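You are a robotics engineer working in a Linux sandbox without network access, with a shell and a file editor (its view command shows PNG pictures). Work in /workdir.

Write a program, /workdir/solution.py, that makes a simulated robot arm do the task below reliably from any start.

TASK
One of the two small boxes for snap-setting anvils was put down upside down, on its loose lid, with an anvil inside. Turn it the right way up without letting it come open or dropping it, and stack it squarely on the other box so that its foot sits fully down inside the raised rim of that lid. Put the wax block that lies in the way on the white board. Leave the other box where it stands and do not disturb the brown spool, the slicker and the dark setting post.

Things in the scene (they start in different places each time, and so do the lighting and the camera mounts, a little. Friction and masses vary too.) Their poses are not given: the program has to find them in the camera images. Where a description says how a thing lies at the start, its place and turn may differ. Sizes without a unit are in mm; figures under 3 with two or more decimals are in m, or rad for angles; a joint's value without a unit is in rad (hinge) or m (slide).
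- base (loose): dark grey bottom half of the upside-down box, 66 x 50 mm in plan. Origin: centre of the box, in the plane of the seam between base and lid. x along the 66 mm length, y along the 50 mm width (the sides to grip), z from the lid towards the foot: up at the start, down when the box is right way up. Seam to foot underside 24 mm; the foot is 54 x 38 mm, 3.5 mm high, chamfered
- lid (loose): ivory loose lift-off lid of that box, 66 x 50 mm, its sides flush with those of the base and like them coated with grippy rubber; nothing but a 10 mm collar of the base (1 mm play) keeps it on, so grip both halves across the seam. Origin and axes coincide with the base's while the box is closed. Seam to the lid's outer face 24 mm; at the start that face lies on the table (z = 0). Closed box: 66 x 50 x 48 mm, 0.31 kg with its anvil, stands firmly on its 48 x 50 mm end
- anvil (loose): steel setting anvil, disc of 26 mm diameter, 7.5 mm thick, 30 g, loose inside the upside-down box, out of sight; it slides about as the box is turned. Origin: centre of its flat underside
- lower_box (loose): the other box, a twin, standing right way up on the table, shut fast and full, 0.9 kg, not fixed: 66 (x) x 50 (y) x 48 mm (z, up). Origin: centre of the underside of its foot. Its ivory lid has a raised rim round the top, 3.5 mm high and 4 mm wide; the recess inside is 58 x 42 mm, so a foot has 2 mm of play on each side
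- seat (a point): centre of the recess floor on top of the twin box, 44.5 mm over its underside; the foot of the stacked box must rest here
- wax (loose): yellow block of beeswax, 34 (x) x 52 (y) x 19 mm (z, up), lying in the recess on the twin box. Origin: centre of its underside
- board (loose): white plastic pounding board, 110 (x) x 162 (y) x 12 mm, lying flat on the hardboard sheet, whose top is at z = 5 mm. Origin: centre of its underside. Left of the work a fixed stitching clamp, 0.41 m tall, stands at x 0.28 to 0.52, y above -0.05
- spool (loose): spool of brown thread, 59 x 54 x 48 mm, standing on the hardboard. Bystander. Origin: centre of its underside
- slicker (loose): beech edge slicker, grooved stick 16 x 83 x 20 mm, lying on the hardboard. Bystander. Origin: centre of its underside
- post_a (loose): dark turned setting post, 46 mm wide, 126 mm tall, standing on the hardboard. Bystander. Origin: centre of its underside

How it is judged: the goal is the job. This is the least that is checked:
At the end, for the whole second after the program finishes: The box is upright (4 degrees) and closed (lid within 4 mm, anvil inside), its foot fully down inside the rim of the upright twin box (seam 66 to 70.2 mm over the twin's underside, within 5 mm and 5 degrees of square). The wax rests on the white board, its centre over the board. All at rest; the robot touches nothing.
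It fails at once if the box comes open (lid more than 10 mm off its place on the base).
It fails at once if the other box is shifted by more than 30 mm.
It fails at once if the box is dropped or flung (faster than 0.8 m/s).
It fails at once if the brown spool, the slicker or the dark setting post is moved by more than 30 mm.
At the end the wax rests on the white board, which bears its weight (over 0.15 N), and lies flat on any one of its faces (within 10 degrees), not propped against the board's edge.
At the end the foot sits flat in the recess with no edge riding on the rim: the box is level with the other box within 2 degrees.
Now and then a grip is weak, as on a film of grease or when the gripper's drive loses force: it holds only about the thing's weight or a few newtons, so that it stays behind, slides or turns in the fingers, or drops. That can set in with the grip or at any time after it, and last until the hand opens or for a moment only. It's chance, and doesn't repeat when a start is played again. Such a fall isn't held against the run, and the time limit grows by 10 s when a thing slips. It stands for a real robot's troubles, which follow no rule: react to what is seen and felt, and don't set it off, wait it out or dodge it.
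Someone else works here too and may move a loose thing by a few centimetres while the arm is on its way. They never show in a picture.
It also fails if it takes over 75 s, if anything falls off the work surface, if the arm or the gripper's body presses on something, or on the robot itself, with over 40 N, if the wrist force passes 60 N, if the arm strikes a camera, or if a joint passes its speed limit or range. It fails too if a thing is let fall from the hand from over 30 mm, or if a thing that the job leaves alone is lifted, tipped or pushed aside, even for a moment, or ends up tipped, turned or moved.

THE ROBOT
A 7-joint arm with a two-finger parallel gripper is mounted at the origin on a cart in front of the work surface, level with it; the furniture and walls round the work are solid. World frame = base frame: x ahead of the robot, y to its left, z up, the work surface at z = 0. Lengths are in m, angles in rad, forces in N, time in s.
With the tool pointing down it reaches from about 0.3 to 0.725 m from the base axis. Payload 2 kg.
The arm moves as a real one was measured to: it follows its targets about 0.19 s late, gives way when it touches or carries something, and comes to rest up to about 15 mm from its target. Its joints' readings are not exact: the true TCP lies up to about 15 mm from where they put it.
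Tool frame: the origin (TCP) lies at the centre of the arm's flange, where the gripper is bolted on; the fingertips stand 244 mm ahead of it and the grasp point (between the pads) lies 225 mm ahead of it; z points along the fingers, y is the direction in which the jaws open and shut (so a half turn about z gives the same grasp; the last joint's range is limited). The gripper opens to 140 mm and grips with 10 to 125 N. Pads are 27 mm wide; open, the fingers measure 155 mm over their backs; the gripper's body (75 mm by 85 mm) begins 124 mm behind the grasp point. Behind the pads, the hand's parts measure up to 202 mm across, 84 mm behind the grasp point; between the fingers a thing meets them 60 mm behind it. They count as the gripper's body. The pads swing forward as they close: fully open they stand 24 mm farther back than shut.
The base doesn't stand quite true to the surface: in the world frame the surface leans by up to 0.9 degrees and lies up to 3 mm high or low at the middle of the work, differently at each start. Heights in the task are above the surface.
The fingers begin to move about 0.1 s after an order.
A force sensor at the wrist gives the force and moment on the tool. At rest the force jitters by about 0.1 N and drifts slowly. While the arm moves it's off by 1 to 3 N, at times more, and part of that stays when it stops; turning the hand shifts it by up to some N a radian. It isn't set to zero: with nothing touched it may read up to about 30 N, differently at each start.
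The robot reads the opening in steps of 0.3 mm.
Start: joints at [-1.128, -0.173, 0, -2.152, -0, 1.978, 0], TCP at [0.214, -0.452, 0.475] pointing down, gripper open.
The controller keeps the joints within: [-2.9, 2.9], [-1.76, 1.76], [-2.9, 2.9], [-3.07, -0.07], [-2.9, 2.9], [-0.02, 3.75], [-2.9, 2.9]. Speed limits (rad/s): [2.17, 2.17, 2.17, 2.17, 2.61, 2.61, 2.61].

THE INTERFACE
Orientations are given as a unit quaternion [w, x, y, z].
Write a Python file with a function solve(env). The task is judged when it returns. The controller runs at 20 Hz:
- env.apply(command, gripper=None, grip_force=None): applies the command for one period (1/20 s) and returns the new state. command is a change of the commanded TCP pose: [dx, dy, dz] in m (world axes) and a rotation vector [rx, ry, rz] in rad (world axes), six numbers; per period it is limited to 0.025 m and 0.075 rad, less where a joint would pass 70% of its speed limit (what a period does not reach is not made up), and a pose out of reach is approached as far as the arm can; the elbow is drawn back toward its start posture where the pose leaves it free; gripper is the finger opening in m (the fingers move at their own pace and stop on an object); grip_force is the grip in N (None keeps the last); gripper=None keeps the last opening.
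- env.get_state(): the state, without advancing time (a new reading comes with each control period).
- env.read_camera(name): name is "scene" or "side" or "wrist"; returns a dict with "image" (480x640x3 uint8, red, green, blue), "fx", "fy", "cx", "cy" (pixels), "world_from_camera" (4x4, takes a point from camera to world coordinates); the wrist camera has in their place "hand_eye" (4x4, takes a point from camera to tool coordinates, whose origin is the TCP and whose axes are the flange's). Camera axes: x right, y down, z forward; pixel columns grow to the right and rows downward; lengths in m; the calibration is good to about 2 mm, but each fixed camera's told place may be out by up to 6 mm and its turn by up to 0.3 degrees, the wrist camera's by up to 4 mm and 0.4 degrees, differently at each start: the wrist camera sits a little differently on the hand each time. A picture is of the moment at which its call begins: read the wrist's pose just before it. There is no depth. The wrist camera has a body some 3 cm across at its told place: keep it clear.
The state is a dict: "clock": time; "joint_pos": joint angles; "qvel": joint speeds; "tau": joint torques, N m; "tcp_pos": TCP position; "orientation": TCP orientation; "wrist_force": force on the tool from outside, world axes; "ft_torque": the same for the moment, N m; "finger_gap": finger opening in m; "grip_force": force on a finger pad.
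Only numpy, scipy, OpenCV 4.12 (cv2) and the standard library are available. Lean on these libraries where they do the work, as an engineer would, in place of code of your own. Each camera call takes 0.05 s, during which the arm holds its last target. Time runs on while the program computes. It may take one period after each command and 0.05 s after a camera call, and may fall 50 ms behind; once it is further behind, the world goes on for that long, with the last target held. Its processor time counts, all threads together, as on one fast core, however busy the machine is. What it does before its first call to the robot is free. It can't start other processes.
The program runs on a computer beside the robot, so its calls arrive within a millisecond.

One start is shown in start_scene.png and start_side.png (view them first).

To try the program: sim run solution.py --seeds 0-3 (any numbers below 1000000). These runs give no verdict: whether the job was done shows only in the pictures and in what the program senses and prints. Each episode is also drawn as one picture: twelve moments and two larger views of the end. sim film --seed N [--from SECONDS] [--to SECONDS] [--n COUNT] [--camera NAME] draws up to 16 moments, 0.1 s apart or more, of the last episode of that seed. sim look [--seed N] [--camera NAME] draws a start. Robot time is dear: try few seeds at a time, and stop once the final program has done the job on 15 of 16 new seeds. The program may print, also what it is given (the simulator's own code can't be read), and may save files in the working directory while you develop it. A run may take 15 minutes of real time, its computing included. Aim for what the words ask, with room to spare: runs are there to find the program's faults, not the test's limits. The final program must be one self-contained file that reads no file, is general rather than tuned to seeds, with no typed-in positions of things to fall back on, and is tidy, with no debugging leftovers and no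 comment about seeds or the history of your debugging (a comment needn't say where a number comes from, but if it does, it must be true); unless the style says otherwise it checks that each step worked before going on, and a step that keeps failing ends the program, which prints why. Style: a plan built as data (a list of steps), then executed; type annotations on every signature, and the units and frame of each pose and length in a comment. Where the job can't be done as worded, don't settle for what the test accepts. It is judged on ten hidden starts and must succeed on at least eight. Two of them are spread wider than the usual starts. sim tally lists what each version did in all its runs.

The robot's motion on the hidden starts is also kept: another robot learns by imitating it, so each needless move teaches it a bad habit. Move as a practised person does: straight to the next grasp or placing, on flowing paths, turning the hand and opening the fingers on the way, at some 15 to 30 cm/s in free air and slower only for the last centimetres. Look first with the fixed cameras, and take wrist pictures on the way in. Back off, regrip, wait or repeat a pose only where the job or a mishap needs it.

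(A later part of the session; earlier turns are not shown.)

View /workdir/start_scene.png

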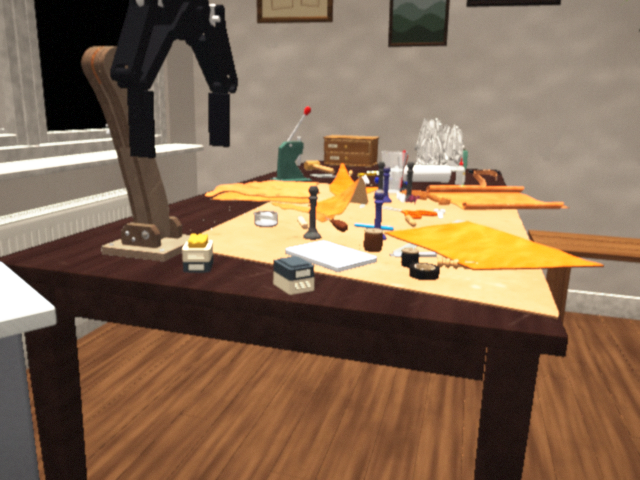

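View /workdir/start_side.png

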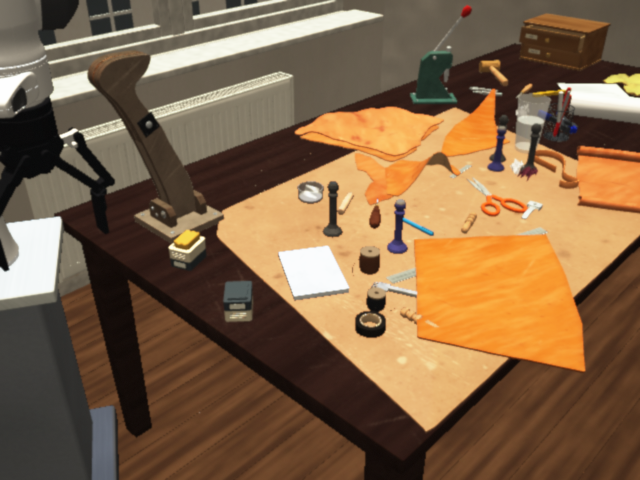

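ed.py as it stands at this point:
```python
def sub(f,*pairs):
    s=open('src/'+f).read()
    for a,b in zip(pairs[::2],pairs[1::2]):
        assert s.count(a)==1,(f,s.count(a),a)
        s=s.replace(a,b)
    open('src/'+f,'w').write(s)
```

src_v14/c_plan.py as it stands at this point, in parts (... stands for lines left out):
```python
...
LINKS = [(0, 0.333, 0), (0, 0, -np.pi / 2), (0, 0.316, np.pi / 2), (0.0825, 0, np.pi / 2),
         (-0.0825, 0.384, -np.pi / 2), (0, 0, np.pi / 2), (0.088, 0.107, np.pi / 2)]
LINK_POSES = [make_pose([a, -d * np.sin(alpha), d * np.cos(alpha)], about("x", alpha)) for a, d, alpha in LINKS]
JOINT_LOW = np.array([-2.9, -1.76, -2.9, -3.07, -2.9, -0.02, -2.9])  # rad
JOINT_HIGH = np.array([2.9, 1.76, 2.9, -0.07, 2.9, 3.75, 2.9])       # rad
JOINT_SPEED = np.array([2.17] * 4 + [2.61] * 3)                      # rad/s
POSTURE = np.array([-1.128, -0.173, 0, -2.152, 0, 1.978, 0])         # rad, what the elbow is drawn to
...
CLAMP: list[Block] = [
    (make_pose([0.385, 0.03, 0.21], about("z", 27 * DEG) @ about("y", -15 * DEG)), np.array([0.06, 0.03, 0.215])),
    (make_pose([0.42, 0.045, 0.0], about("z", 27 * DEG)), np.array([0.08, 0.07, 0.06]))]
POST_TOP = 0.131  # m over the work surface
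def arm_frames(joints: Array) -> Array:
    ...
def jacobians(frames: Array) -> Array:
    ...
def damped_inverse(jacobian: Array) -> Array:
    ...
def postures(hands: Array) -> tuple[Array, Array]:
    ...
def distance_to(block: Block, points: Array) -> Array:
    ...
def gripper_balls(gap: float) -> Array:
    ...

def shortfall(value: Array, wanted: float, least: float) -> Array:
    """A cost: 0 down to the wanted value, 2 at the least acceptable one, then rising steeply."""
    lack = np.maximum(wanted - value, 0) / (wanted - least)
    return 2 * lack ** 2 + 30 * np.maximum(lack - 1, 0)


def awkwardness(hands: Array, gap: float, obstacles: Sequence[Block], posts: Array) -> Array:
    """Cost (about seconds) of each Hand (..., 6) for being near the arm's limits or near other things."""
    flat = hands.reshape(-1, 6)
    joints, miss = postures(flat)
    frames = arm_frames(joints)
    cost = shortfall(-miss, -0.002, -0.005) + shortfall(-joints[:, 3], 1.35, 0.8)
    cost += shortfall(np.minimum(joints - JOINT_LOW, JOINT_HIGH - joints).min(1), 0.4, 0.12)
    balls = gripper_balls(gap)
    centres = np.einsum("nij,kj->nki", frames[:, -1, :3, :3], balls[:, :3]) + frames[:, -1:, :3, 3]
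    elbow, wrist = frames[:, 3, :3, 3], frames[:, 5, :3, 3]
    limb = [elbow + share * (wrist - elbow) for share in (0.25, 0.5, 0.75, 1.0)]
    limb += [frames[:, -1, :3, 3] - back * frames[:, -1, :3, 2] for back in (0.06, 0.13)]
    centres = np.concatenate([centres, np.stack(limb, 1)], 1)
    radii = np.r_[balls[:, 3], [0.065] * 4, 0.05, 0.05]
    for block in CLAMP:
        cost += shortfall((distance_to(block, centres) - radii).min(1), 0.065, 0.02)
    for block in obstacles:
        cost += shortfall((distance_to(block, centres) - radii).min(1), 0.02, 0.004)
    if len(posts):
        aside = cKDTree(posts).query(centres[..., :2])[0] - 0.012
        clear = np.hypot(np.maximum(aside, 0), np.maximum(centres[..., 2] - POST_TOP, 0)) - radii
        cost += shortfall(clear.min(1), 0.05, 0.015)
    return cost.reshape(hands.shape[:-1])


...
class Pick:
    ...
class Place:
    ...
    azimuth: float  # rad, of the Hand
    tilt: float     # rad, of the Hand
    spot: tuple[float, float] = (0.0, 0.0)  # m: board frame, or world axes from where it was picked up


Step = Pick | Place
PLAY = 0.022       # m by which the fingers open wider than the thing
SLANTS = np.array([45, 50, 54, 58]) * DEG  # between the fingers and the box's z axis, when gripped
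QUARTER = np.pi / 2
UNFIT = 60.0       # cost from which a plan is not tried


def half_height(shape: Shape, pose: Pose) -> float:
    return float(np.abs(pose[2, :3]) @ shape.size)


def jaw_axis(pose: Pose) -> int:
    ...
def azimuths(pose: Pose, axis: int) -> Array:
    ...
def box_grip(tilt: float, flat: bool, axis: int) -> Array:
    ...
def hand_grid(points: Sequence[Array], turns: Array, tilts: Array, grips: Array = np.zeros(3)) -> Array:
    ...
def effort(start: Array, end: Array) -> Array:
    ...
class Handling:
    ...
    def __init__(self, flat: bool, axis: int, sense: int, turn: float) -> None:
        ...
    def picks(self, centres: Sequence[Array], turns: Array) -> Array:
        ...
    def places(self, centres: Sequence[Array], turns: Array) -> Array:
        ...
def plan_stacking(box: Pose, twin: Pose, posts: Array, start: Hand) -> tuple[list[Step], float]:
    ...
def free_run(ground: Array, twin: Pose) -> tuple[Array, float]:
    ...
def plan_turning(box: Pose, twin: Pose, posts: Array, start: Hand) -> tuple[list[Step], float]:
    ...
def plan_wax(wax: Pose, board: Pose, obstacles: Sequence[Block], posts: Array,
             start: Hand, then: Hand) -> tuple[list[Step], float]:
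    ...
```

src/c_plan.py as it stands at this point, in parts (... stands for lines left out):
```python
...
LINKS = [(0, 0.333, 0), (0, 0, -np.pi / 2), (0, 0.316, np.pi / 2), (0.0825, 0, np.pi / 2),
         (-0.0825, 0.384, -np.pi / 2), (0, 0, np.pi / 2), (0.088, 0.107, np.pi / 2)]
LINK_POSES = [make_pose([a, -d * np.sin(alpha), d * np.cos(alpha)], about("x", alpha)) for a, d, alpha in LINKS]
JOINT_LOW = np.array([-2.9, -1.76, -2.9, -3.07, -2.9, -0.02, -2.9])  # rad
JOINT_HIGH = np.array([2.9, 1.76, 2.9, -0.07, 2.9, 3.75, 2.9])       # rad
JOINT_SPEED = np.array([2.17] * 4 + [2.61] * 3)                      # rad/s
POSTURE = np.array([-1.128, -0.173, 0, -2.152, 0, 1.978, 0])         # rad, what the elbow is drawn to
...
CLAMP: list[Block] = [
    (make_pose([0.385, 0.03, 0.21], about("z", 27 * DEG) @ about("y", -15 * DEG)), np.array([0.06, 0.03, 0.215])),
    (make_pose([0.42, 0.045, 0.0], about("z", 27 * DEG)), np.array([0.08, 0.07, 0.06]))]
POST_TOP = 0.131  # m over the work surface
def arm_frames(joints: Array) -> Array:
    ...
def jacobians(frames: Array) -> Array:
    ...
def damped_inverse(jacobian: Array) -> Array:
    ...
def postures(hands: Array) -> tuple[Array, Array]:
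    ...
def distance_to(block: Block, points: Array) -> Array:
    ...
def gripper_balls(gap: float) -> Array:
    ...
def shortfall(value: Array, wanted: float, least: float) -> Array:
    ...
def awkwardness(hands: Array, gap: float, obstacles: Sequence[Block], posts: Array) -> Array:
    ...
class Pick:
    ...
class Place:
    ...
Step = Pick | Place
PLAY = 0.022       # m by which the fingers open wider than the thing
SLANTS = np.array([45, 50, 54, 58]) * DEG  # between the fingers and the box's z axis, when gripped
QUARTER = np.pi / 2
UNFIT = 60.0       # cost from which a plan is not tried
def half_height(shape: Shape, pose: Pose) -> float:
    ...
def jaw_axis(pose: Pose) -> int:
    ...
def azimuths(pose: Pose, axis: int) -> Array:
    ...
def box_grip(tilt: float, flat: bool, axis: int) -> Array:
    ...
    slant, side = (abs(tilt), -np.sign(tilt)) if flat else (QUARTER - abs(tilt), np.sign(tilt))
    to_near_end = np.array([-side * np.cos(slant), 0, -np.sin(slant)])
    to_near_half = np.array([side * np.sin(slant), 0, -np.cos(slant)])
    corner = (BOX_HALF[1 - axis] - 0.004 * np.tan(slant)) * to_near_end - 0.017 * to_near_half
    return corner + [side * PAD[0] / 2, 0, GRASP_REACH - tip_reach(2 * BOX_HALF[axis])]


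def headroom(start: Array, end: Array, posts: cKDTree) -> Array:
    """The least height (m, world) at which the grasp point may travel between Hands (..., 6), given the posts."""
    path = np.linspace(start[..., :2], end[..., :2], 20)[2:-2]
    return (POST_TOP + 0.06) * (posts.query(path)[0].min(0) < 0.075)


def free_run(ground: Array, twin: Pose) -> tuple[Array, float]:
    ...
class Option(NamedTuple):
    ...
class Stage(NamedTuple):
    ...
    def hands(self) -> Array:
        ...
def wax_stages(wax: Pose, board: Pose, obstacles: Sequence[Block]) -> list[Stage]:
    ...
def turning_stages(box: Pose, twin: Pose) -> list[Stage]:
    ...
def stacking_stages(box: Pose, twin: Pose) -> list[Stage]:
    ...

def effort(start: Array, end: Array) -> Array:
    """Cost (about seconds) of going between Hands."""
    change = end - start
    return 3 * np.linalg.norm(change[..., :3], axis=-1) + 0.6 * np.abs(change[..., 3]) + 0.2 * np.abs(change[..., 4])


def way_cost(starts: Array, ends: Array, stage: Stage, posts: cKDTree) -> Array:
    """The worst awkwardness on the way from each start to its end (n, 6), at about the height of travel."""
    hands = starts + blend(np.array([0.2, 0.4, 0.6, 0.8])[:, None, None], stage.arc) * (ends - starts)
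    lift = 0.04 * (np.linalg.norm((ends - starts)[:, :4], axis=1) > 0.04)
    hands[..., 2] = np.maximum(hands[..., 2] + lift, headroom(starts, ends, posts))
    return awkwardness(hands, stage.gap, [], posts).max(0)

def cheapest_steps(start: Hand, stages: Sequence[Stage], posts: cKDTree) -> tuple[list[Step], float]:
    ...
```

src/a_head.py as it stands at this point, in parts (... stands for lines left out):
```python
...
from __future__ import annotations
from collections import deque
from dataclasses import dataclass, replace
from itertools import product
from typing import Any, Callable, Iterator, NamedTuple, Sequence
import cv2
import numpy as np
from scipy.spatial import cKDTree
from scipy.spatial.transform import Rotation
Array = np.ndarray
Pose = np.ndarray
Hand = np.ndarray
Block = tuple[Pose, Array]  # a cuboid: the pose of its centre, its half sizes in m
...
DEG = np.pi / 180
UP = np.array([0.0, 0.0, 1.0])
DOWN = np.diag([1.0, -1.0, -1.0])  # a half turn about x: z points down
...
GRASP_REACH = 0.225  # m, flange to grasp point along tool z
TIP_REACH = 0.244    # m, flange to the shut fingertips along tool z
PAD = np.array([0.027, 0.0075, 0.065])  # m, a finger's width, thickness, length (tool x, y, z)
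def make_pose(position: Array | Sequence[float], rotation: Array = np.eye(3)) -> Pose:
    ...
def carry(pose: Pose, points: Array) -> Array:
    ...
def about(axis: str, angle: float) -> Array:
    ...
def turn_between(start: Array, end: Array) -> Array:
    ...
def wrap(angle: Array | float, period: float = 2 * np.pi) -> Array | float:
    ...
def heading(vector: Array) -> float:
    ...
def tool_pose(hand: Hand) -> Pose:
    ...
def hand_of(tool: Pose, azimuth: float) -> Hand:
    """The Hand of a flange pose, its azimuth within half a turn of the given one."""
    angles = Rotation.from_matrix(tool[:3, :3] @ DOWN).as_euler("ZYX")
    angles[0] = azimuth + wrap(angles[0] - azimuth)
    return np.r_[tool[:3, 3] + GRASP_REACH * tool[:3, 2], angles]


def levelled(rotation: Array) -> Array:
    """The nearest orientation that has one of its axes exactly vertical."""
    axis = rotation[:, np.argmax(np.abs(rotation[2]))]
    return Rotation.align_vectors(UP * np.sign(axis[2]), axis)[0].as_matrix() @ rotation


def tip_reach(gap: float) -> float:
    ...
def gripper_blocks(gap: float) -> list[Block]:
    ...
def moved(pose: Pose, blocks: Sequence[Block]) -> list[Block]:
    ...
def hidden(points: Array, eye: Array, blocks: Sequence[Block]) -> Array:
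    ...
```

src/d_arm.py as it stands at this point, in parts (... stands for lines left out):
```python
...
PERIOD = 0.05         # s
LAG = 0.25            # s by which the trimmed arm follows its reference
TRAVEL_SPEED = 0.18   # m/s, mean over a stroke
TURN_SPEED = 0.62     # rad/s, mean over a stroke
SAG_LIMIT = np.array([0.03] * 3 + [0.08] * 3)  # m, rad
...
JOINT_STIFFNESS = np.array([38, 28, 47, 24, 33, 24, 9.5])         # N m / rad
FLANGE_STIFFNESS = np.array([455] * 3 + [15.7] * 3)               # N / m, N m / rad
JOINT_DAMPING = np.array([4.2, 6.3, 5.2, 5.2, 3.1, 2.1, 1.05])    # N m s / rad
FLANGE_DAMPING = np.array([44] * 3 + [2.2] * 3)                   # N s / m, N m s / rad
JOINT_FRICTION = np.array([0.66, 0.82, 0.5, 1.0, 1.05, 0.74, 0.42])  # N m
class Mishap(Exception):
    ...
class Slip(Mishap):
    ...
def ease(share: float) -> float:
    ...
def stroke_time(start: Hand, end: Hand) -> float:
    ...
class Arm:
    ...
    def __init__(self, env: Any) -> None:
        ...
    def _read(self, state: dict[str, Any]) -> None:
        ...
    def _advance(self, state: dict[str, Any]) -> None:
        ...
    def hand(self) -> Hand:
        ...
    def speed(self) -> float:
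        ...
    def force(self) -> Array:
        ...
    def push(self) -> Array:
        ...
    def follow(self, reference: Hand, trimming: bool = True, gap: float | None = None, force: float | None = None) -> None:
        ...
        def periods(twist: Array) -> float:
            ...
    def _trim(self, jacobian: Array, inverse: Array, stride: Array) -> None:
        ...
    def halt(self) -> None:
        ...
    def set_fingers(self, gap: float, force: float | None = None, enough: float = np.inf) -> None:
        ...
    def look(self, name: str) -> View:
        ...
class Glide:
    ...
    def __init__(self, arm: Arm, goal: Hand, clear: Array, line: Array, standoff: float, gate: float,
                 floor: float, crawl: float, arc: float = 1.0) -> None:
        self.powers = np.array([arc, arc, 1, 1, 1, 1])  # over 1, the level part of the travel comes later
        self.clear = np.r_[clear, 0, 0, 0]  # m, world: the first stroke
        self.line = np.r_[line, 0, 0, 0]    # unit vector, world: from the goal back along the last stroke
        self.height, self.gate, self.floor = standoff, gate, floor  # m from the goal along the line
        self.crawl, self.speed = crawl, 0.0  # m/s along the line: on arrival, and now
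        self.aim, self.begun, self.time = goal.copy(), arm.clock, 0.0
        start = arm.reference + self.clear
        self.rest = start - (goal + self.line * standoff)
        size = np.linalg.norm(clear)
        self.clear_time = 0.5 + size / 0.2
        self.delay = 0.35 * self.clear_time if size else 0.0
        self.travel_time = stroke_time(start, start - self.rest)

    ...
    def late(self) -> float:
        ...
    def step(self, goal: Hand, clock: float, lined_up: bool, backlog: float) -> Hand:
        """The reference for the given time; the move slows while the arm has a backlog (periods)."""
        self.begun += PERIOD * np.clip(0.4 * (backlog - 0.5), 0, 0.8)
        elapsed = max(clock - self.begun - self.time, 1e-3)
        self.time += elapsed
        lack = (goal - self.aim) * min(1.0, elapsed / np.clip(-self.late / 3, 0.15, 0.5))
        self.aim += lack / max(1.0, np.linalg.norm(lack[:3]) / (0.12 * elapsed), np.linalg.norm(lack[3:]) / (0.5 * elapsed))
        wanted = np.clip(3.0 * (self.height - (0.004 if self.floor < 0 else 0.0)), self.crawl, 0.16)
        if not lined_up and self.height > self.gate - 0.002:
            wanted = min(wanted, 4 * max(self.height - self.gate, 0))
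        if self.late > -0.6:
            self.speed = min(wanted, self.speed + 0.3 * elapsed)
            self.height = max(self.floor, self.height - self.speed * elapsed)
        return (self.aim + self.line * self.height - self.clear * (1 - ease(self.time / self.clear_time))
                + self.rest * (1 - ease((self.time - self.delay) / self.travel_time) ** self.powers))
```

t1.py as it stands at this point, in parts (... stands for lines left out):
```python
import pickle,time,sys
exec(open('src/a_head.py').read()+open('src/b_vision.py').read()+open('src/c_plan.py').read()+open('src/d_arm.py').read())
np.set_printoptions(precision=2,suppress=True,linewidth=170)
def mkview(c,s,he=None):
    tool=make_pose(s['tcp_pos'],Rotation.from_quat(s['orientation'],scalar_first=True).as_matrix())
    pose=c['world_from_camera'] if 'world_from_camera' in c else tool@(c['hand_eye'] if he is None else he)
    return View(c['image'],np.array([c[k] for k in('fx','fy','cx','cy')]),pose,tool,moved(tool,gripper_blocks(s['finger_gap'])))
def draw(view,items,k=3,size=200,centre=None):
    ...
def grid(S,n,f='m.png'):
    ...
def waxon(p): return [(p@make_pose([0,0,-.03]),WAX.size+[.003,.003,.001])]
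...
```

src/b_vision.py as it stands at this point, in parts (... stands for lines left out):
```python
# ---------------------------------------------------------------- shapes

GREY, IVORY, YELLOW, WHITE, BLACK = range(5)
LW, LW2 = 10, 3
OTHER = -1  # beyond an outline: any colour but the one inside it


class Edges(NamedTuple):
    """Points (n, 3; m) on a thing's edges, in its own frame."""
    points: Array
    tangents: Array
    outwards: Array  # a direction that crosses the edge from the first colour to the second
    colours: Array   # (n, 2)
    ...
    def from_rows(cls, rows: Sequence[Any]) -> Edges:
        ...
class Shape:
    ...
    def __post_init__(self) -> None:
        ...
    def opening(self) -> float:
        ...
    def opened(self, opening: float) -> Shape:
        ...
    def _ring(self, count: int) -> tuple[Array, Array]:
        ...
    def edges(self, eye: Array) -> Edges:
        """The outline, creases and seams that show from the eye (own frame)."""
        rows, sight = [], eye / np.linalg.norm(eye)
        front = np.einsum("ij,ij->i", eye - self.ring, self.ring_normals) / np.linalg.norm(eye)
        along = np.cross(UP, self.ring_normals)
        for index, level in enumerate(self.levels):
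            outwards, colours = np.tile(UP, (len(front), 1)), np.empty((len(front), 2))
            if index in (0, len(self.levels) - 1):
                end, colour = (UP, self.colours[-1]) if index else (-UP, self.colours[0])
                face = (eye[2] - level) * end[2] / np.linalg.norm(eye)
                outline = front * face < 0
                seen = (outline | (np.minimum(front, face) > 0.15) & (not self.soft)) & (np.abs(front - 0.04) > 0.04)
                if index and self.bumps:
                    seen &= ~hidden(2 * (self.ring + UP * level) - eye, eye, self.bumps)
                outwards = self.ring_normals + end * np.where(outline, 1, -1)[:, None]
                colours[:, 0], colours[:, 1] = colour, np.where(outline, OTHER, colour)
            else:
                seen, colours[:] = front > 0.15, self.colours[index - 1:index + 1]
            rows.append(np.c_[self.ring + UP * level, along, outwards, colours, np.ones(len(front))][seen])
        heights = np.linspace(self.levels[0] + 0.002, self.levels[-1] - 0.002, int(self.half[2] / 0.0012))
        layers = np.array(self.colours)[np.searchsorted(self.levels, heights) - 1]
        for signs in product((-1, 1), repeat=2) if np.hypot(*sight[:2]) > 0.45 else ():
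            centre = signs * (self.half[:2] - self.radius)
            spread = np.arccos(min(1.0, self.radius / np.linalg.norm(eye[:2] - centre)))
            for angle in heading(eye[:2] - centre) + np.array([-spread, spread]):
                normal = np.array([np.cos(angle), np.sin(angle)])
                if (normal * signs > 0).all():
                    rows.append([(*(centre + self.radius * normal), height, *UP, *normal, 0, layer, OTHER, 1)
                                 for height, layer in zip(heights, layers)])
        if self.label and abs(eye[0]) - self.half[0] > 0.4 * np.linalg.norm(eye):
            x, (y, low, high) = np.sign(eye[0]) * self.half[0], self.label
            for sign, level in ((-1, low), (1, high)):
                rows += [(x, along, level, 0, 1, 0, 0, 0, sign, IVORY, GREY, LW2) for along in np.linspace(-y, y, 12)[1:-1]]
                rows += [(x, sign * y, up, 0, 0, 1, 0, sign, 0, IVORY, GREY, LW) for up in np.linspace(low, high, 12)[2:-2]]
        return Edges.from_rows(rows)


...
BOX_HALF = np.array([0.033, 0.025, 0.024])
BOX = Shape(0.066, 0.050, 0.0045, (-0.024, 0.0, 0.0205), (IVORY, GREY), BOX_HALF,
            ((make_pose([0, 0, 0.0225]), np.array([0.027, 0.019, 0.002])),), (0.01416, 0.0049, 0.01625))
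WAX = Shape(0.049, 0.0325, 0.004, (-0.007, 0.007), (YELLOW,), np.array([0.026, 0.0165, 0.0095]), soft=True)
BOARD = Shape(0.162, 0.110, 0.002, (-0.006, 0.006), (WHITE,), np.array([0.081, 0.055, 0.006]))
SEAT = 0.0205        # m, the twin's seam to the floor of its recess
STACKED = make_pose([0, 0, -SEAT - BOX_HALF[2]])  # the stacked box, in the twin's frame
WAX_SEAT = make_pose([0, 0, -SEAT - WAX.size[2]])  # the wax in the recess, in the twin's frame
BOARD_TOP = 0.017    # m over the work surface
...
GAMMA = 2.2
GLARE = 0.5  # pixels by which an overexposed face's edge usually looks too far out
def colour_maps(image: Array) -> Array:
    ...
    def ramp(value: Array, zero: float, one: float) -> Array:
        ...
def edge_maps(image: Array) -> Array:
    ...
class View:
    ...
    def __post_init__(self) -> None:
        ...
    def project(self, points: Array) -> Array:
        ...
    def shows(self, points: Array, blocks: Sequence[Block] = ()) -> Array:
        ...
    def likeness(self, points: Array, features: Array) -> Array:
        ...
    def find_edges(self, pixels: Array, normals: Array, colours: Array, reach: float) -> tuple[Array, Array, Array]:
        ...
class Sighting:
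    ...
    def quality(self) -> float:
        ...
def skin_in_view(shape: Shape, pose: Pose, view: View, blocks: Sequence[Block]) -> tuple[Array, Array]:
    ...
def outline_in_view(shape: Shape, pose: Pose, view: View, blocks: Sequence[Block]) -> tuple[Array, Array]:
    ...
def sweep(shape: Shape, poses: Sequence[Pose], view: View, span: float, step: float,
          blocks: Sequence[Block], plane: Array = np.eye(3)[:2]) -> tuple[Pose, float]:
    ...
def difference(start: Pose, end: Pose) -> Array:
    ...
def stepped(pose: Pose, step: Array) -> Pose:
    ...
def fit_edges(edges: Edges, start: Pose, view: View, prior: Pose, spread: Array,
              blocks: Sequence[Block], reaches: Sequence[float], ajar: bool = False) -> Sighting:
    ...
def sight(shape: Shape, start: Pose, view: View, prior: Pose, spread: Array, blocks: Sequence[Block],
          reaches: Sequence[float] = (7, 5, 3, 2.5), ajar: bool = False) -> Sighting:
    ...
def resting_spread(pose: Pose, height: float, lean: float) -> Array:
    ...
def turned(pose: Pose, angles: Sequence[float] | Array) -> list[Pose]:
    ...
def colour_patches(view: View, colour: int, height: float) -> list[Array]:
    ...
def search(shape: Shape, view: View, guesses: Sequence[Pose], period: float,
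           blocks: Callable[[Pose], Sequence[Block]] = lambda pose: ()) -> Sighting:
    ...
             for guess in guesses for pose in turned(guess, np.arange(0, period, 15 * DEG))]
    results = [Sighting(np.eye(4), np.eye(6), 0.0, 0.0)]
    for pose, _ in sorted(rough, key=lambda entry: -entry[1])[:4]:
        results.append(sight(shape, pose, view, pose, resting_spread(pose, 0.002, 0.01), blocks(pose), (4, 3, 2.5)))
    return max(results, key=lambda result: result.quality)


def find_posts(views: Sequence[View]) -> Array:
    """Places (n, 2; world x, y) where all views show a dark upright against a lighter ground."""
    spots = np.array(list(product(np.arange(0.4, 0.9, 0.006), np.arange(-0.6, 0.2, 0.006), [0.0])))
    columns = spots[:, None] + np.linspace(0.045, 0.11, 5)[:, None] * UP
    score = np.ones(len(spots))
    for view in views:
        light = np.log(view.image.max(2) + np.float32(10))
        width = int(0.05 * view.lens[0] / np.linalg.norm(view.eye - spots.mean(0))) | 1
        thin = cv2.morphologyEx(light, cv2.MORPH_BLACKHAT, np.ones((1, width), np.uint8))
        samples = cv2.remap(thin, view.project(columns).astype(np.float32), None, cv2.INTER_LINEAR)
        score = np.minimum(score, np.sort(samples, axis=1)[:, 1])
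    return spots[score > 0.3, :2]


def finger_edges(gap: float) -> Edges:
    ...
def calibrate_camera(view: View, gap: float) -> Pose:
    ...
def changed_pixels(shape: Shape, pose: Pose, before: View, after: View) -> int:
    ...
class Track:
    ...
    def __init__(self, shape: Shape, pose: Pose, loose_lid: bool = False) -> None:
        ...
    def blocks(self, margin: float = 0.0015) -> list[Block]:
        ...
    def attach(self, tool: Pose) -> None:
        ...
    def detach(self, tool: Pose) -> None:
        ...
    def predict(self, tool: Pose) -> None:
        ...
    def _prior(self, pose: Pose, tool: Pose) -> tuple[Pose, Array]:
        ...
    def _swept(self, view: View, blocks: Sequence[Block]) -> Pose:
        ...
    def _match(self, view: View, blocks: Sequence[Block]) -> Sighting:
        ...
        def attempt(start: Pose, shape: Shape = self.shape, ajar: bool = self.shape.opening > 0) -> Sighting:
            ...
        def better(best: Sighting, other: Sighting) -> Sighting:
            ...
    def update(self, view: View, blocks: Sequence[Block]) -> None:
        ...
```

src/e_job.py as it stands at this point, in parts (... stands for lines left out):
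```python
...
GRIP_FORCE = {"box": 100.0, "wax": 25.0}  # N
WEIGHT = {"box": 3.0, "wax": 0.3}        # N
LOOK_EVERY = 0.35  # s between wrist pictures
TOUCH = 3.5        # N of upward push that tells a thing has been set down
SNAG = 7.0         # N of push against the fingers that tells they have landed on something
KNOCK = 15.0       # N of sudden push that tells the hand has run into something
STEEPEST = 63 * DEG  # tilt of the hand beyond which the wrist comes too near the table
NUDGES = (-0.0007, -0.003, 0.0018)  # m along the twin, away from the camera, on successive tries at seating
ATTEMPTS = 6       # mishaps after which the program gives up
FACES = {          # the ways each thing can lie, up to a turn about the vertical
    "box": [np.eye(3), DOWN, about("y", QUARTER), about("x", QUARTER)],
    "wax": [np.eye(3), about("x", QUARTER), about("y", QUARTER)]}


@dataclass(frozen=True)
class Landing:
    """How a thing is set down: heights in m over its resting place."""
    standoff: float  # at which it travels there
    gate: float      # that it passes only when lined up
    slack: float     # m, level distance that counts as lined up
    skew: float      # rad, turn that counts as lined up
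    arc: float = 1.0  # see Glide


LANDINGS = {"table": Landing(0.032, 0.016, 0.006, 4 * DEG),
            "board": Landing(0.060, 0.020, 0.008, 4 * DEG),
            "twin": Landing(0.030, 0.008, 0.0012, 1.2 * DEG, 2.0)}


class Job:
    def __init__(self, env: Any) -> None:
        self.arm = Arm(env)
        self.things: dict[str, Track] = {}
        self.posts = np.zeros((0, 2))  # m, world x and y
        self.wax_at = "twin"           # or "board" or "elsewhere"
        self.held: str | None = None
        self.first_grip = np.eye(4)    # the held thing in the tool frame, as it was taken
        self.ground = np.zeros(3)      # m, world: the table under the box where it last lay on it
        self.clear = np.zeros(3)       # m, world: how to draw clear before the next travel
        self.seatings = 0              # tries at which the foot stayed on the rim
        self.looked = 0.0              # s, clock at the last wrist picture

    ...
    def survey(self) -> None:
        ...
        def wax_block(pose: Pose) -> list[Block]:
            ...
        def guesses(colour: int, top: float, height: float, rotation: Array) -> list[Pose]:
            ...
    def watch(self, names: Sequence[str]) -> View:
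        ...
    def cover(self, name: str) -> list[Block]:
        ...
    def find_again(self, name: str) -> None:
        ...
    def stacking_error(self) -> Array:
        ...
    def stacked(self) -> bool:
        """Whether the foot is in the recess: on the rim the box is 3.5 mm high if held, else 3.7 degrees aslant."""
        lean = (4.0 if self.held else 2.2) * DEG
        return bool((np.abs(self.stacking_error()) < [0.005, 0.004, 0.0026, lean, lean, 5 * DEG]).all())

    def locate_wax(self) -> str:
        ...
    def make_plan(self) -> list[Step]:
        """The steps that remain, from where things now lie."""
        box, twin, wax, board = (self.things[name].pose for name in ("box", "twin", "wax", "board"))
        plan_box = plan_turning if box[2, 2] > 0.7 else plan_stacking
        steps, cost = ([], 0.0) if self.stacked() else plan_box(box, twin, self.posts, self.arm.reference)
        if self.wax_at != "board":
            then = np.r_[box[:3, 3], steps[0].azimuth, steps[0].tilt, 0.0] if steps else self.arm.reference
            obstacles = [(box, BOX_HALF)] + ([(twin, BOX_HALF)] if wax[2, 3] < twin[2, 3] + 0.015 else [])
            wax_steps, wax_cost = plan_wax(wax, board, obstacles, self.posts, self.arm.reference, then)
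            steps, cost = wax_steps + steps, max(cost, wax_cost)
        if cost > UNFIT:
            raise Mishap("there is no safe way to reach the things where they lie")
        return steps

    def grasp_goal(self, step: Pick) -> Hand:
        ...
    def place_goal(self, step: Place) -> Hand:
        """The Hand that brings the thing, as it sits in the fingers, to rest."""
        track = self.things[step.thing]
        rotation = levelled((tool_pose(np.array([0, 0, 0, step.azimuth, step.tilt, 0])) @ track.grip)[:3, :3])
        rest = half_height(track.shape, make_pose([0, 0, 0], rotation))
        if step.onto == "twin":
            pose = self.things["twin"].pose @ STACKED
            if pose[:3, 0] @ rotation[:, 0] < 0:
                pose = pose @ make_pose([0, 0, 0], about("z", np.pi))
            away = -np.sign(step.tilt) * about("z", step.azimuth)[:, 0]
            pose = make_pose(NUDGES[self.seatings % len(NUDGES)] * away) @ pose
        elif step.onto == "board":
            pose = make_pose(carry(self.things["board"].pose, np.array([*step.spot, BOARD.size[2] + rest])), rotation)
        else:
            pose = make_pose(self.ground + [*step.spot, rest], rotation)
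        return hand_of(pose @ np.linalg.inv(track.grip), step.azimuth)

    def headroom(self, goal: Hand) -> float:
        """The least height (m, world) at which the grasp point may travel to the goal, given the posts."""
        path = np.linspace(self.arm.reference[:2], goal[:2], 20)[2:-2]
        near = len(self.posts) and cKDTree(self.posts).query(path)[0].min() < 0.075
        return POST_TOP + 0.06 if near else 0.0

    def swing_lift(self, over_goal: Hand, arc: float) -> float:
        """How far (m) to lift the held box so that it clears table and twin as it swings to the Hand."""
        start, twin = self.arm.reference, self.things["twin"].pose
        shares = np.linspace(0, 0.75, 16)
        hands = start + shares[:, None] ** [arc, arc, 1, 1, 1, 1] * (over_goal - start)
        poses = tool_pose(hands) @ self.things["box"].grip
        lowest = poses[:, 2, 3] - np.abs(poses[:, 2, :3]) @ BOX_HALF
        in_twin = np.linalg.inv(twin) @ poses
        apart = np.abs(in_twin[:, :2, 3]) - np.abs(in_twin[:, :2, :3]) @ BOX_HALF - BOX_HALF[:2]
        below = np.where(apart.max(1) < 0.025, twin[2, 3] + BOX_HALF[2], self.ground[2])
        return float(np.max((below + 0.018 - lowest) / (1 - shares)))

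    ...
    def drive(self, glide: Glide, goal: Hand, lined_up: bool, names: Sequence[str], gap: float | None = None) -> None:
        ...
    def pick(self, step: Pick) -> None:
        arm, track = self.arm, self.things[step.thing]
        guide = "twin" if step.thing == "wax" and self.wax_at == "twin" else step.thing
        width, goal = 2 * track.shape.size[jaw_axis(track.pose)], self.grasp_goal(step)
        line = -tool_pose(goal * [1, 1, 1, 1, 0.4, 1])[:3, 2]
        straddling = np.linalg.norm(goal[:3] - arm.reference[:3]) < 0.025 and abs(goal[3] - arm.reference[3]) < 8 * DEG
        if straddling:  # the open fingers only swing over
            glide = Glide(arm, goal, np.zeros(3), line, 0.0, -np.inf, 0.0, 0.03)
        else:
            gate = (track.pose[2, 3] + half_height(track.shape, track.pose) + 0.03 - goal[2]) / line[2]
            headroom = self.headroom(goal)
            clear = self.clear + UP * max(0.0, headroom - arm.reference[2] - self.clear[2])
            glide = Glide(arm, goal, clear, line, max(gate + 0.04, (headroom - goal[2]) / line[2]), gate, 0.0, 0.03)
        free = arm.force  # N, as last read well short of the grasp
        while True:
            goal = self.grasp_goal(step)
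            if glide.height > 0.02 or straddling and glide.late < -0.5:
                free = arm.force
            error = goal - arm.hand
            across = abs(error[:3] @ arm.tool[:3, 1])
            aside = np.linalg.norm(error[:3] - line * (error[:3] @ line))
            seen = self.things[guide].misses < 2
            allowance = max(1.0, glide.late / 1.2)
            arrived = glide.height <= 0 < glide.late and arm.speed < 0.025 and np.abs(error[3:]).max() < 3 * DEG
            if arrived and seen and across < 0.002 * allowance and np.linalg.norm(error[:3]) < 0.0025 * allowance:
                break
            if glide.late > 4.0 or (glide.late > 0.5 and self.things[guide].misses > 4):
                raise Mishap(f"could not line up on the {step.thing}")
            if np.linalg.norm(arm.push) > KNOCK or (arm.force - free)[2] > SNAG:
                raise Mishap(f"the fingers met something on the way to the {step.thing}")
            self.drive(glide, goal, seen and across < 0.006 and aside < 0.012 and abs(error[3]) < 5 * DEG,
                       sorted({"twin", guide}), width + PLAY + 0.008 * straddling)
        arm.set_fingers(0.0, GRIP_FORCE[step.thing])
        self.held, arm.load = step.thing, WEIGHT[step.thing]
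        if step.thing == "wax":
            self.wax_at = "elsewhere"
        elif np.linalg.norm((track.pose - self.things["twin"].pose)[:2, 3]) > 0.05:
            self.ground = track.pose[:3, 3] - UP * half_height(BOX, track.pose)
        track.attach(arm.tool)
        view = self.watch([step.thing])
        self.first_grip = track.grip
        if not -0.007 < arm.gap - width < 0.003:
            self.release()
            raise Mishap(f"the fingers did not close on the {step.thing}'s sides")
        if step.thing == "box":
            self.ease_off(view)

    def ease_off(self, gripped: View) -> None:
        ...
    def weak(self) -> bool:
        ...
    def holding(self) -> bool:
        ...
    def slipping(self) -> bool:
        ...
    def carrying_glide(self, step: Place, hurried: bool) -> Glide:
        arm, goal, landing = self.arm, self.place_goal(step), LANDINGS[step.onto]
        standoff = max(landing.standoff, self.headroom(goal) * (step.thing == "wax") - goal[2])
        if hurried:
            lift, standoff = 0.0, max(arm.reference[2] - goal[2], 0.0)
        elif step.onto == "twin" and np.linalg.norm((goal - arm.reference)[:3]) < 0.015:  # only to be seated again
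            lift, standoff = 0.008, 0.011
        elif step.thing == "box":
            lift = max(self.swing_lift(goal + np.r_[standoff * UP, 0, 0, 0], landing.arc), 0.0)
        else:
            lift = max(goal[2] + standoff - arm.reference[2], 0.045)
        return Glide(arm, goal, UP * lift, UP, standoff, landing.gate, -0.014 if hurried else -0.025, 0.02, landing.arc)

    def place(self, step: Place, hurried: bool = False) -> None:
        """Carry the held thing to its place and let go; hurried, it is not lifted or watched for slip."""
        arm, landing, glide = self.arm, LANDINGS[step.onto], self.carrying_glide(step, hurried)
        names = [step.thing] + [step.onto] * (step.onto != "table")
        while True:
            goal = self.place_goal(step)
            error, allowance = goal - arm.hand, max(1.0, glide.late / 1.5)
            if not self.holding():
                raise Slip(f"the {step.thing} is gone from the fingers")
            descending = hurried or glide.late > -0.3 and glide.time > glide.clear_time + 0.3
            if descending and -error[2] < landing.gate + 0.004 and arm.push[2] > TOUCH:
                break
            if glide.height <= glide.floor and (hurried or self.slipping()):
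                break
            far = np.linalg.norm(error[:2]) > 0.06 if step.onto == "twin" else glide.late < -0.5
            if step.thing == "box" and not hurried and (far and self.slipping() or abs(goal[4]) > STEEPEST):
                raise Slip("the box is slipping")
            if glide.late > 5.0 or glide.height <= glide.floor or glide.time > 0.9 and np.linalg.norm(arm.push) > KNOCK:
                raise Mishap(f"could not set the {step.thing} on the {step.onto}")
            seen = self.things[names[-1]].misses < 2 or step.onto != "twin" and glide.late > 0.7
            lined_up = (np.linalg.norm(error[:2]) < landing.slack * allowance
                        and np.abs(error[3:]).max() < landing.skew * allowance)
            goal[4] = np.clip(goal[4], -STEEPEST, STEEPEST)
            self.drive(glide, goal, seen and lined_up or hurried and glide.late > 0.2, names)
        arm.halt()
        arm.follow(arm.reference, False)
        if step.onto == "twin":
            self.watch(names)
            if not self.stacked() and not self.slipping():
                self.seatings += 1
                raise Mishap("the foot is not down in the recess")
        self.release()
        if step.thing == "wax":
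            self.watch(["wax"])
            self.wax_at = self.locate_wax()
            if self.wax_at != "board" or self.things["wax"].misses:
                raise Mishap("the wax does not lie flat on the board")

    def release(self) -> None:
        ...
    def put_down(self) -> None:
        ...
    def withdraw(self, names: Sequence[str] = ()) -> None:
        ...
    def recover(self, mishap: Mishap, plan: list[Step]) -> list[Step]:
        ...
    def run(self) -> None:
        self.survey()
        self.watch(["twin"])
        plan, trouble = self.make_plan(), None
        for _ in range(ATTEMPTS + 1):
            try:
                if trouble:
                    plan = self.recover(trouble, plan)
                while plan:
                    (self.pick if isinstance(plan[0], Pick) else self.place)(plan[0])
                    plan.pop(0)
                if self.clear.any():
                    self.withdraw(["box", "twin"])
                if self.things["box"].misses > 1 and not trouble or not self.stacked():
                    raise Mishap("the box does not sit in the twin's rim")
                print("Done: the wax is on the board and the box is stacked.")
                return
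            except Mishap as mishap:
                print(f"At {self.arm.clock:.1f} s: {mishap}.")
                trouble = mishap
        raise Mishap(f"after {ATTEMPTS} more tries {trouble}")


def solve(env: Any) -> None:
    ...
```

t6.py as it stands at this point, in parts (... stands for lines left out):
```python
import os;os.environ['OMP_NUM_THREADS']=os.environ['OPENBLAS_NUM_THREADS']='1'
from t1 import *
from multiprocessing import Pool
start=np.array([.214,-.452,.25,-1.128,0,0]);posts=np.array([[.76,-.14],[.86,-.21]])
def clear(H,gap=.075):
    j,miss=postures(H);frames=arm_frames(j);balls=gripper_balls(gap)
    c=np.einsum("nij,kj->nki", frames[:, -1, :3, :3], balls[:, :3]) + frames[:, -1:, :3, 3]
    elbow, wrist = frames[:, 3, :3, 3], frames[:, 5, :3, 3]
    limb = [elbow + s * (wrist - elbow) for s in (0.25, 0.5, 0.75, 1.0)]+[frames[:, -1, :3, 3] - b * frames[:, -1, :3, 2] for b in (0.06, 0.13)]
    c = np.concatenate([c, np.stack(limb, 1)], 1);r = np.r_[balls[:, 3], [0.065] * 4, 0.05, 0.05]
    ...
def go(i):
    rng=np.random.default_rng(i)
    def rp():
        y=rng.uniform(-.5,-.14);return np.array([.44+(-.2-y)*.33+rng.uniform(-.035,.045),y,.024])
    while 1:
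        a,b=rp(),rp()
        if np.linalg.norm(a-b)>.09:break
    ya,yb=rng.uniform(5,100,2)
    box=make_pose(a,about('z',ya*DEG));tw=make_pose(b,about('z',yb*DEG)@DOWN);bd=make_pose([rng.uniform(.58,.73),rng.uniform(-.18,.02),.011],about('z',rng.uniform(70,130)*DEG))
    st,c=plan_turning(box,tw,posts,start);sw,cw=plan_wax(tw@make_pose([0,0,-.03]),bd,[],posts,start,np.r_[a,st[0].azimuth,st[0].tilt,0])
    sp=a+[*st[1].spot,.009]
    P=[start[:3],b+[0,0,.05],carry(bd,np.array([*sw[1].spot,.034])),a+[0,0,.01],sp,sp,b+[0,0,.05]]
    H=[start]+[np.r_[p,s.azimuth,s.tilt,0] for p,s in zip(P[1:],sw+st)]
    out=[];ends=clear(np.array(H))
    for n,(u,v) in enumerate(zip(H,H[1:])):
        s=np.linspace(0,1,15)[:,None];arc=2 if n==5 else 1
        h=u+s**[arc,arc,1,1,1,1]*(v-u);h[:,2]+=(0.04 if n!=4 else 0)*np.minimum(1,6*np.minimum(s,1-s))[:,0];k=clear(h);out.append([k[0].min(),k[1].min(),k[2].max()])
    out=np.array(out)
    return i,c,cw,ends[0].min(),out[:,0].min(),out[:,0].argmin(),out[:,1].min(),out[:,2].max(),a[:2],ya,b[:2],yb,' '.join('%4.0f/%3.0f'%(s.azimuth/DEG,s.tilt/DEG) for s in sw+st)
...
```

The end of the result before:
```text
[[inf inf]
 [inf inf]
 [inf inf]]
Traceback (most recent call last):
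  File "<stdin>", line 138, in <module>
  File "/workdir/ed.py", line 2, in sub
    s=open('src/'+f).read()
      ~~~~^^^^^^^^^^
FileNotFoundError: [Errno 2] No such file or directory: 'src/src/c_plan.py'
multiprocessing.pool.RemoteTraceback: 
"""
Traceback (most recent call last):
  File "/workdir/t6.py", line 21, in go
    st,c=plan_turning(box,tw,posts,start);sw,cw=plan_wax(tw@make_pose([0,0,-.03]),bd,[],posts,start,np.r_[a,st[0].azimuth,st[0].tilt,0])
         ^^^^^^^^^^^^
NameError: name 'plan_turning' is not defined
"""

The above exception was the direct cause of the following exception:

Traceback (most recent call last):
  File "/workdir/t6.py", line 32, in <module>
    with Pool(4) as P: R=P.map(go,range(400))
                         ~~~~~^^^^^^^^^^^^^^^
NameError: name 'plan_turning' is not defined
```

```bash
cd /workdir; python3 - <<'E'
from ed import sub
sub('c_plan.py','''SLANTS = np.array([45, 50, 54, 58]) * DEG  # between the fingers and the box's z axis, when gripped
''','''# Angles (rad) between the fingers and the box's z axis, and their costs: flatter pads hold the far half better.
SLANTS = [(45 * DEG, 1.5), (50 * DEG, 0.4), (54 * DEG, 0.0), (58 * DEG, 0.1)]
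''','UNFIT = 60.0       # cost from which a plan is not tried','STACKING_ARC = 2.0  # the box is turned first and brought over the twin last\nUNFIT = 120.0      # cost from which a plan is not tried',
'posts: Array) -> Array:\n    """Cost (about seconds) of each','posts: cKDTree) -> Array:\n    """Cost (about seconds) of each',
'''    if len(posts):
        aside = cKDTree(posts).query(centres[..., :2])[0] - 0.012
        clear = np.hypot(np.maximum(aside, 0), np.maximum(centres[..., 2] - POST_TOP, 0)) - radii
        cost += shortfall(clear.min(1), 0.05, 0.015)
''','''    aside = posts.query(centres[..., :2], distance_upper_bound=0.15)[0] - 0.012
    clear = np.hypot(np.maximum(aside, 0), np.maximum(centres[..., 2] - POST_TOP, 0)) - radii
    cost += shortfall(clear.min(1), 0.05, 0.015)
''')
sub('a_head.py','def levelled(','''def blend(share: Array | float, arc: float) -> Array:
    """How far each part of a Hand has got at a share of a travel; an arc over 1 makes x and y come later."""
    return share ** np.array([arc, arc, 1, 1, 1, 1])


def levelled(''')
sub('d_arm.py',"        self.powers = np.array([arc, arc, 1, 1, 1, 1])  # over 1, the level part of the travel comes later\n","        self.arc = arc                      # see blend\n",
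"(1 - ease((self.time - self.delay) / self.travel_time) ** self.powers))","(1 - blend(ease((self.time - self.delay) / self.travel_time), self.arc)))")
sub('c_plan.py','see Glide','see blend')
sub('b_vision.py','LW, LW2 = 10, 3\n','','OTHER = -1  # beyond an outline: any colour but the one inside it\n','OTHER = -1  # beyond an outline: any colour but the one inside it\nLEVEL_TRUST, UPRIGHT_TRUST = 3, 30  # of a label\'s crisp edges against an outline; its width tells the distance\n',
'''                rows += [(x, along, level, 0, 1, 0, 0, 0, sign, IVORY, GREY, LW2) for along in np.linspace(-y, y, 12)[1:-1]]
                rows += [(x, sign * y, up, 0, 0, 1, 0, sign, 0, IVORY, GREY, LW) for up in np.linspace(low, high, 12)[2:-2]]
''','''                rows += [(x, along, level, 0, 1, 0, 0, 0, sign, IVORY, GREY, LEVEL_TRUST)
                         for along in np.linspace(-y, y, 12)[1:-1]]
                rows += [(x, sign * y, up, 0, 0, 1, 0, sign, 0, IVORY, GREY, UPRIGHT_TRUST)
                         for up in np.linspace(low, high, 12)[2:-2]]
''','def find_posts(views: Sequence[View]) -> Array:\n    """Places (n, 2; world x, y)','def find_posts(views: Sequence[View]) -> cKDTree:\n    """Places (m; world x, y)','return spots[score > 0.3, :2]','return cKDTree(spots[score > 0.3, :2])')
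sub('e_job.py','''        plan_box = plan_turning if box[2, 2] > 0.7 else plan_stacking
        steps, cost = ([], 0.0) if self.stacked() else plan_box(box, twin, self.posts, self.arm.reference)
        if self.wax_at != "board":
            then = np.r_[box[:3, 3], steps[0].azimuth, steps[0].tilt, 0.0] if steps else self.arm.reference
            obstacles = [(box, BOX_HALF)] + ([(twin, BOX_HALF)] if wax[2, 3] < twin[2, 3] + 0.015 else [])
            wax_steps, wax_cost = plan_wax(wax, board, obstacles, self.posts, self.arm.reference, then)
            steps, cost = wax_steps + steps, max(cost, wax_cost)
''','''        stages = []
        if self.wax_at != "board":
            obstacles = [(box, BOX_HALF)] + ([(twin, BOX_HALF)] if wax[2, 3] < twin[2, 3] + 0.015 else [])
            stages += wax_stages(wax, board, obstacles)
        if not self.stacked():
            stages += (turning_stages if box[2, 2] > 0.7 else stacking_stages)(box, twin)
        steps, cost = cheapest_steps(self.arm.reference, stages, self.posts)
''','''    def headroom(self, goal: Hand) -> float:
        """The least height (m, world) at which the grasp point may travel to the goal, given the posts."""
        path = np.linspace(self.arm.reference[:2], goal[:2], 20)[2:-2]
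        near = len(self.posts) and cKDTree(self.posts).query(path)[0].min() < 0.075
        return POST_TOP + 0.06 if near else 0.0

''','','shares[:, None] ** [arc, arc, 1, 1, 1, 1] *','blend(shares[:, None], arc) *',
'''            headroom = self.headroom(goal)
            clear = self.clear + UP * max(0.0, headroom - arm.reference[2] - self.clear[2])
            glide = Glide(arm, goal, clear, line, max(gate + 0.04, (headroom - goal[2]) / line[2]), gate, 0.0, 0.03)
''','''            lowest = headroom(arm.reference, goal, self.posts)
            clear = self.clear + UP * max(0.0, lowest - arm.reference[2] - self.clear[2])
            glide = Glide(arm, goal, clear, line, max(gate + 0.04, (lowest - goal[2]) / line[2]), gate, 0.0, 0.03)
''','self.headroom(goal) * (step','headroom(arm.reference, goal, self.posts) * (step',
'self.posts = np.zeros((0, 2))  # m, world x and y','self.posts = cKDTree(np.zeros((0, 2)))  # m, world x and y','# see Glide','# see blend','1.2 * DEG, 2.0)','1.2 * DEG, STACKING_ARC)')
# seating
sub('e_job.py','NUDGES = (-0.0007, -0.003, 0.0018)  # m along the twin, away from the camera, on successive tries at seating','NUDGES = (0.0012, -0.002, 0.003)  # m along the twin, away from where the foot seemed to ride, on further tries',
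'''        self.seatings = 0              # tries at which the foot stayed on the rim
''','''        self.rides: list[float] = []   # for each failed seating, the end of the twin's x (+-1) that the foot rode on
''','''            away = -np.sign(step.tilt) * about("z", step.azimuth)[:, 0]
            pose = make_pose(NUDGES[self.seatings % len(NUDGES)] * away) @ pose
''','''            if self.rides:
                nudge = -self.rides[0] * NUDGES[(len(self.rides) - 1) % len(NUDGES)]
                pose = make_pose(nudge * self.things["twin"].pose[:3, 0]) @ pose
''','''        """Whether the foot is in the recess: on the rim the box is 3.5 mm high if held, else 3.7 degrees aslant."""
        lean = (4.0 if self.held else 2.2) * DEG
        return bool((np.abs(self.stacking_error()) < [0.005, 0.004, 0.0026, lean, lean, 5 * DEG]).all())
''','''        """Whether the foot is in the recess. On the rim the box is 2 mm high or more: all of it if held, else one end."""
        error = self.stacking_error()
        if not (np.abs(error) < [0.005, 0.004, 0.004, 4 * DEG, 4 * DEG, 5 * DEG]).all():
            return False
        if self.held:
            return -error[2] < 0.0021
        return -error[2] + np.abs(error[3:5]) @ BOX_HALF[1::-1] < 0.003 and np.abs(error[3:5]).max() < 1.8 * DEG

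    def check_seating(self) -> None:
        if not self.stacked():
            error = self.stacking_error()
            self.rides.append(np.sign(error[0] if self.held else error[4]))
            raise Mishap("the foot is not down in the recess")
''','''            if not self.stacked() and not self.slipping():
                self.seatings += 1
                raise Mishap("the foot is not down in the recess")
''','''            if not self.slipping():
                self.check_seating()
''','''                if self.things["box"].misses > 1 and not trouble or not self.stacked():
                    raise Mishap("the box does not sit in the twin's rim")
''','''                if self.things["box"].misses > 1 and not trouble:
                    raise Mishap("the box is not to be seen on the twin")
                self.check_seating()
''')
import ed,os
s=open('t6.py').read()
s=s.replace("posts=np.array([[.76,-.14],[.86,-.21]])","posts=cKDTree(np.array([[.76,-.14],[.86,-.21]]))").replace("    st,c=plan_turning(box,tw,posts,start);sw,cw=plan_wax(tw@make_pose([0,0,-.03]),bd,[],posts,start,np.r_[a,st[0].azimuth,st[0].tilt,0])\n",
"    t=time.process_time();S,c=cheapest_steps(start,wax_stages(tw@make_pose([0,0,-.03]),bd,[])+turning_stages(box,tw),posts);cw=time.process_time()-t;sw,st=S[:2],S[2:]\n")
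open('t6.py','w').write(s)
E
python3 t6.py
```

```text
147 c58.0 0.1 end -0.006 mid -0.042 seg3 jm 0.17 miss 0.000 [ 0.45 -0.14] 79 [ 0.47 -0.27] 32 -148/ 18  -88/ 18 -101/ 45   19/-45   19/ 32   32/-58
6 c64.2 0.2 end 0.007 mid -0.028 seg3 jm 0.11 miss 0.000 [ 0.44 -0.14] 70 [ 0.45 -0.26] 17   17/ 18 -103/ 18 -110/ 50   10/-40   10/ 32   17/-58
18 c47.6 0.2 end 0.009 mid -0.023 seg3 jm 0.10 miss 0.000 [ 0.43 -0.15] 50 [ 0.47 -0.27] 17 -163/ 18 -103/ 18 -130/ 50   10/-40   10/ 32   17/-58
350 c16.2 0.1 end 0.014 mid -0.017 seg3 jm 0.16 miss 0.000 [ 0.43 -0.18] 75 [ 0.49 -0.31] 74 -106/  0 -106/  0 -105/ 45   15/-45   15/ 32   74/-58
57 c38.9 0.2 end -0.015 mid -0.015 seg3 jm 0.27 miss 0.000 [ 0.47 -0.16] 12 [ 0.49 -0.3 ] 29 -151/ 18 -121/ 18 -168/ 58 -148/-32 -148/ 45   29/-45
158 c59.0 0.1 end -0.004 mid -0.006 seg4 jm 0.10 miss 0.000 [ 0.45 -0.15] 76 [ 0.48 -0.29] 99  -81/ 18  -81/ 18 -104/ 50 -164/-40 -164/ 45   99/-45
183 c47.9 0.1 end -0.000 mid -0.005 seg4 jm 0.14 miss 0.000 [ 0.46 -0.16] 78 [ 0.43 -0.25] 76 -104/ 18 -134/ 18 -102/ 58 -162/-32 -162/ 45   76/-45
53 c39.2 0.1 end -0.000 mid -0.000 seg5 jm 0.60 miss 0.000 [ 0.56 -0.5 ] 15 [ 0.54 -0.38] 68 -112/ 18  -82/ 18 -165/ 54 -125/-36 -125/ 36 -112/-54
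268 c19.0 0.1 end 0.000 mid 0.000 seg3 jm 0.26 miss 0.000 [ 0.46 -0.18] 27 [ 0.45 -0.3 ] 39 -141/ 18 -111/ 18 -153/ 58 -153/-32 -153/ 36   39/-54
31 c26.2 0.2 end 0.016 mid 0.001 seg3 jm 0.12 miss 0.000 [ 0.4  -0.17] 69 [ 0.46 -0.26] 9 -171/  9 -111/  9 -111/ 54    9/-36    9/ 36    9/-54
317 c19.0 0.1 end 0.001 mid 0.001 seg3 jm 0.23 miss 0.000 [ 0.46 -0.18] 25 [ 0.44 -0.29] 63 -117/ 18 -117/ 18 -155/ 58 -155/-32 -155/ 40   63/-50
333 c22.4 0.2 end 0.007 mid 0.001 seg4 jm 0.15 miss 0.000 [ 0.46 -0.17] 97 [ 0.5 -0.3] 64 -116/ 18  -86/ 18  -83/ 58 -163/-32 -163/ 45   64/-45
300 c26.2 0.1 end 0.043 mid 0.003 seg3 jm 0.22 miss 0.000 [ 0.47 -0.26] 77 [ 0.48 -0.36] 84  -96/ 18  -96/ 18 -103/ 45   -3/-45   -3/ 45   84/-45
34 c94.1 0.2 end 0.005 mid 0.005 seg5 jm 0.39 miss 0.000 [ 0.57 -0.5 ] 51 [ 0.53 -0.41] 80 -100/-18   80/-18   51/ 45   51/-45   51/ 32 -100/-58
4 c38.8 0.2 end 0.005 mid 0.005 seg2 jm 0.27 miss 0.000 [ 0.52 -0.35] 97 [ 0.42 -0.15] 93   93/-18   93/-18   97/ 45   77/-45   77/ 32   93/-58
157 c36.2 0.2 end 0.007 mid 0.007 seg3 jm 0.72 miss 0.000 [ 0.54 -0.38] 87 [ 0.56 -0.49] 68   68/  0   68/  0   87/ 45 -113/-45 -113/ 45 -112/-45
363 c22.6 0.2 end 0.012 mid 0.007 seg3 jm 0.38 miss 0.000 [ 0.46 -0.16] 93 [ 0.45 -0.31] 30 -150/ 18  -90/ 18  -87/ 58   13/-32   13/ 32   30/-58
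5 c11.5 0.1 end 0.008 mid 0.008 seg3 jm 0.33 miss 0.000 [ 0.47 -0.21] 10 [ 0.47 -0.31] 41 -139/  0 -139/  0 -170/ 58 -150/-32 -150/ 36   41/-54
222 c36.5 0.1 end 0.008 mid 0.008 seg2 jm 0.31 miss 0.000 [ 0.52 -0.36] 90 [ 0.49 -0.24] 13   13/-18   73/-18   90/ 45   50/-45   50/ 36   13/-54
139 c32.2 0.1 end 0.008 mid 0.008 seg2 jm 0.53 miss 0.000 [ 0.5  -0.35] 95 [ 0.49 -0.45] 13   13/-18   43/-18   95/ 45   15/-45   15/ 32   13/-58
180 c14.5 0.1 end 0.010 mid 0.010 seg4 jm 0.27 miss 0.000 [ 0.42 -0.19] 44 [ 0.46 -0.29] 82  -98/  9 -128/  9 -136/ 58   24/-32   24/ 32   82/-58
302 c24.8 0.1 end 0.010 mid 0.010 seg0 jm 0.27 miss 0.000 [ 0.47 -0.23] 23 [ 0.43 -0.14] 28 -152/ 18  -92/ 18 -157/ 58   23/-32   23/ 36   28/-54
17 c13.5 0.1 end 0.010 mid 0.010 seg3 jm 0.24 miss 0.000 [ 0.42 -0.2 ] 25 [ 0.47 -0.3 ] 42 -138/ 18 -108/ 18 -155/ 58 -155/-32 -155/ 36   42/-54
25 c24.1 0.3 end 0.010 mid 0.010 seg0 jm 0.27 miss 0.000 [ 0.52 -0.5 ] 17 [ 0.45 -0.14] 26   26/ 18  -94/ 18 -163/ 54 -123/-36 -123/ 36   26/-54
367 c41.7 0.2 end 0.011 mid 0.011 seg1 jm 0.40 miss 0.000 [ 0.53 -0.37] 99 [ 0.46 -0.23] 65   65/-18   65/-18   99/ 45   59/-45   59/ 32   65/-58
[0.1  0.1  0.1  0.11 0.12 0.12 0.12 0.13 0.14 0.14 0.15 0.16 0.17 0.17 0.18 0.18 0.19 0.2  0.22 0.22] [0.   0.   0.   0.   0.03 0.03 0.06 0.11 0.36 4.56] [37.11 37.21 38.26 38.68 38.84 38.87 39.22 40.21 40.97 41.08 41.7  47.61 47.92 50.14 56.47 57.98 58.99 64.23 66.26 94.06] [0.21 0.21 0.22 0.22 0.22 0.22 0.22 0.22 0.22 0.22 0.22 0.22 0.22 0.22 0.23 0.24 0.25 0.25 0.26 0.26]
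```

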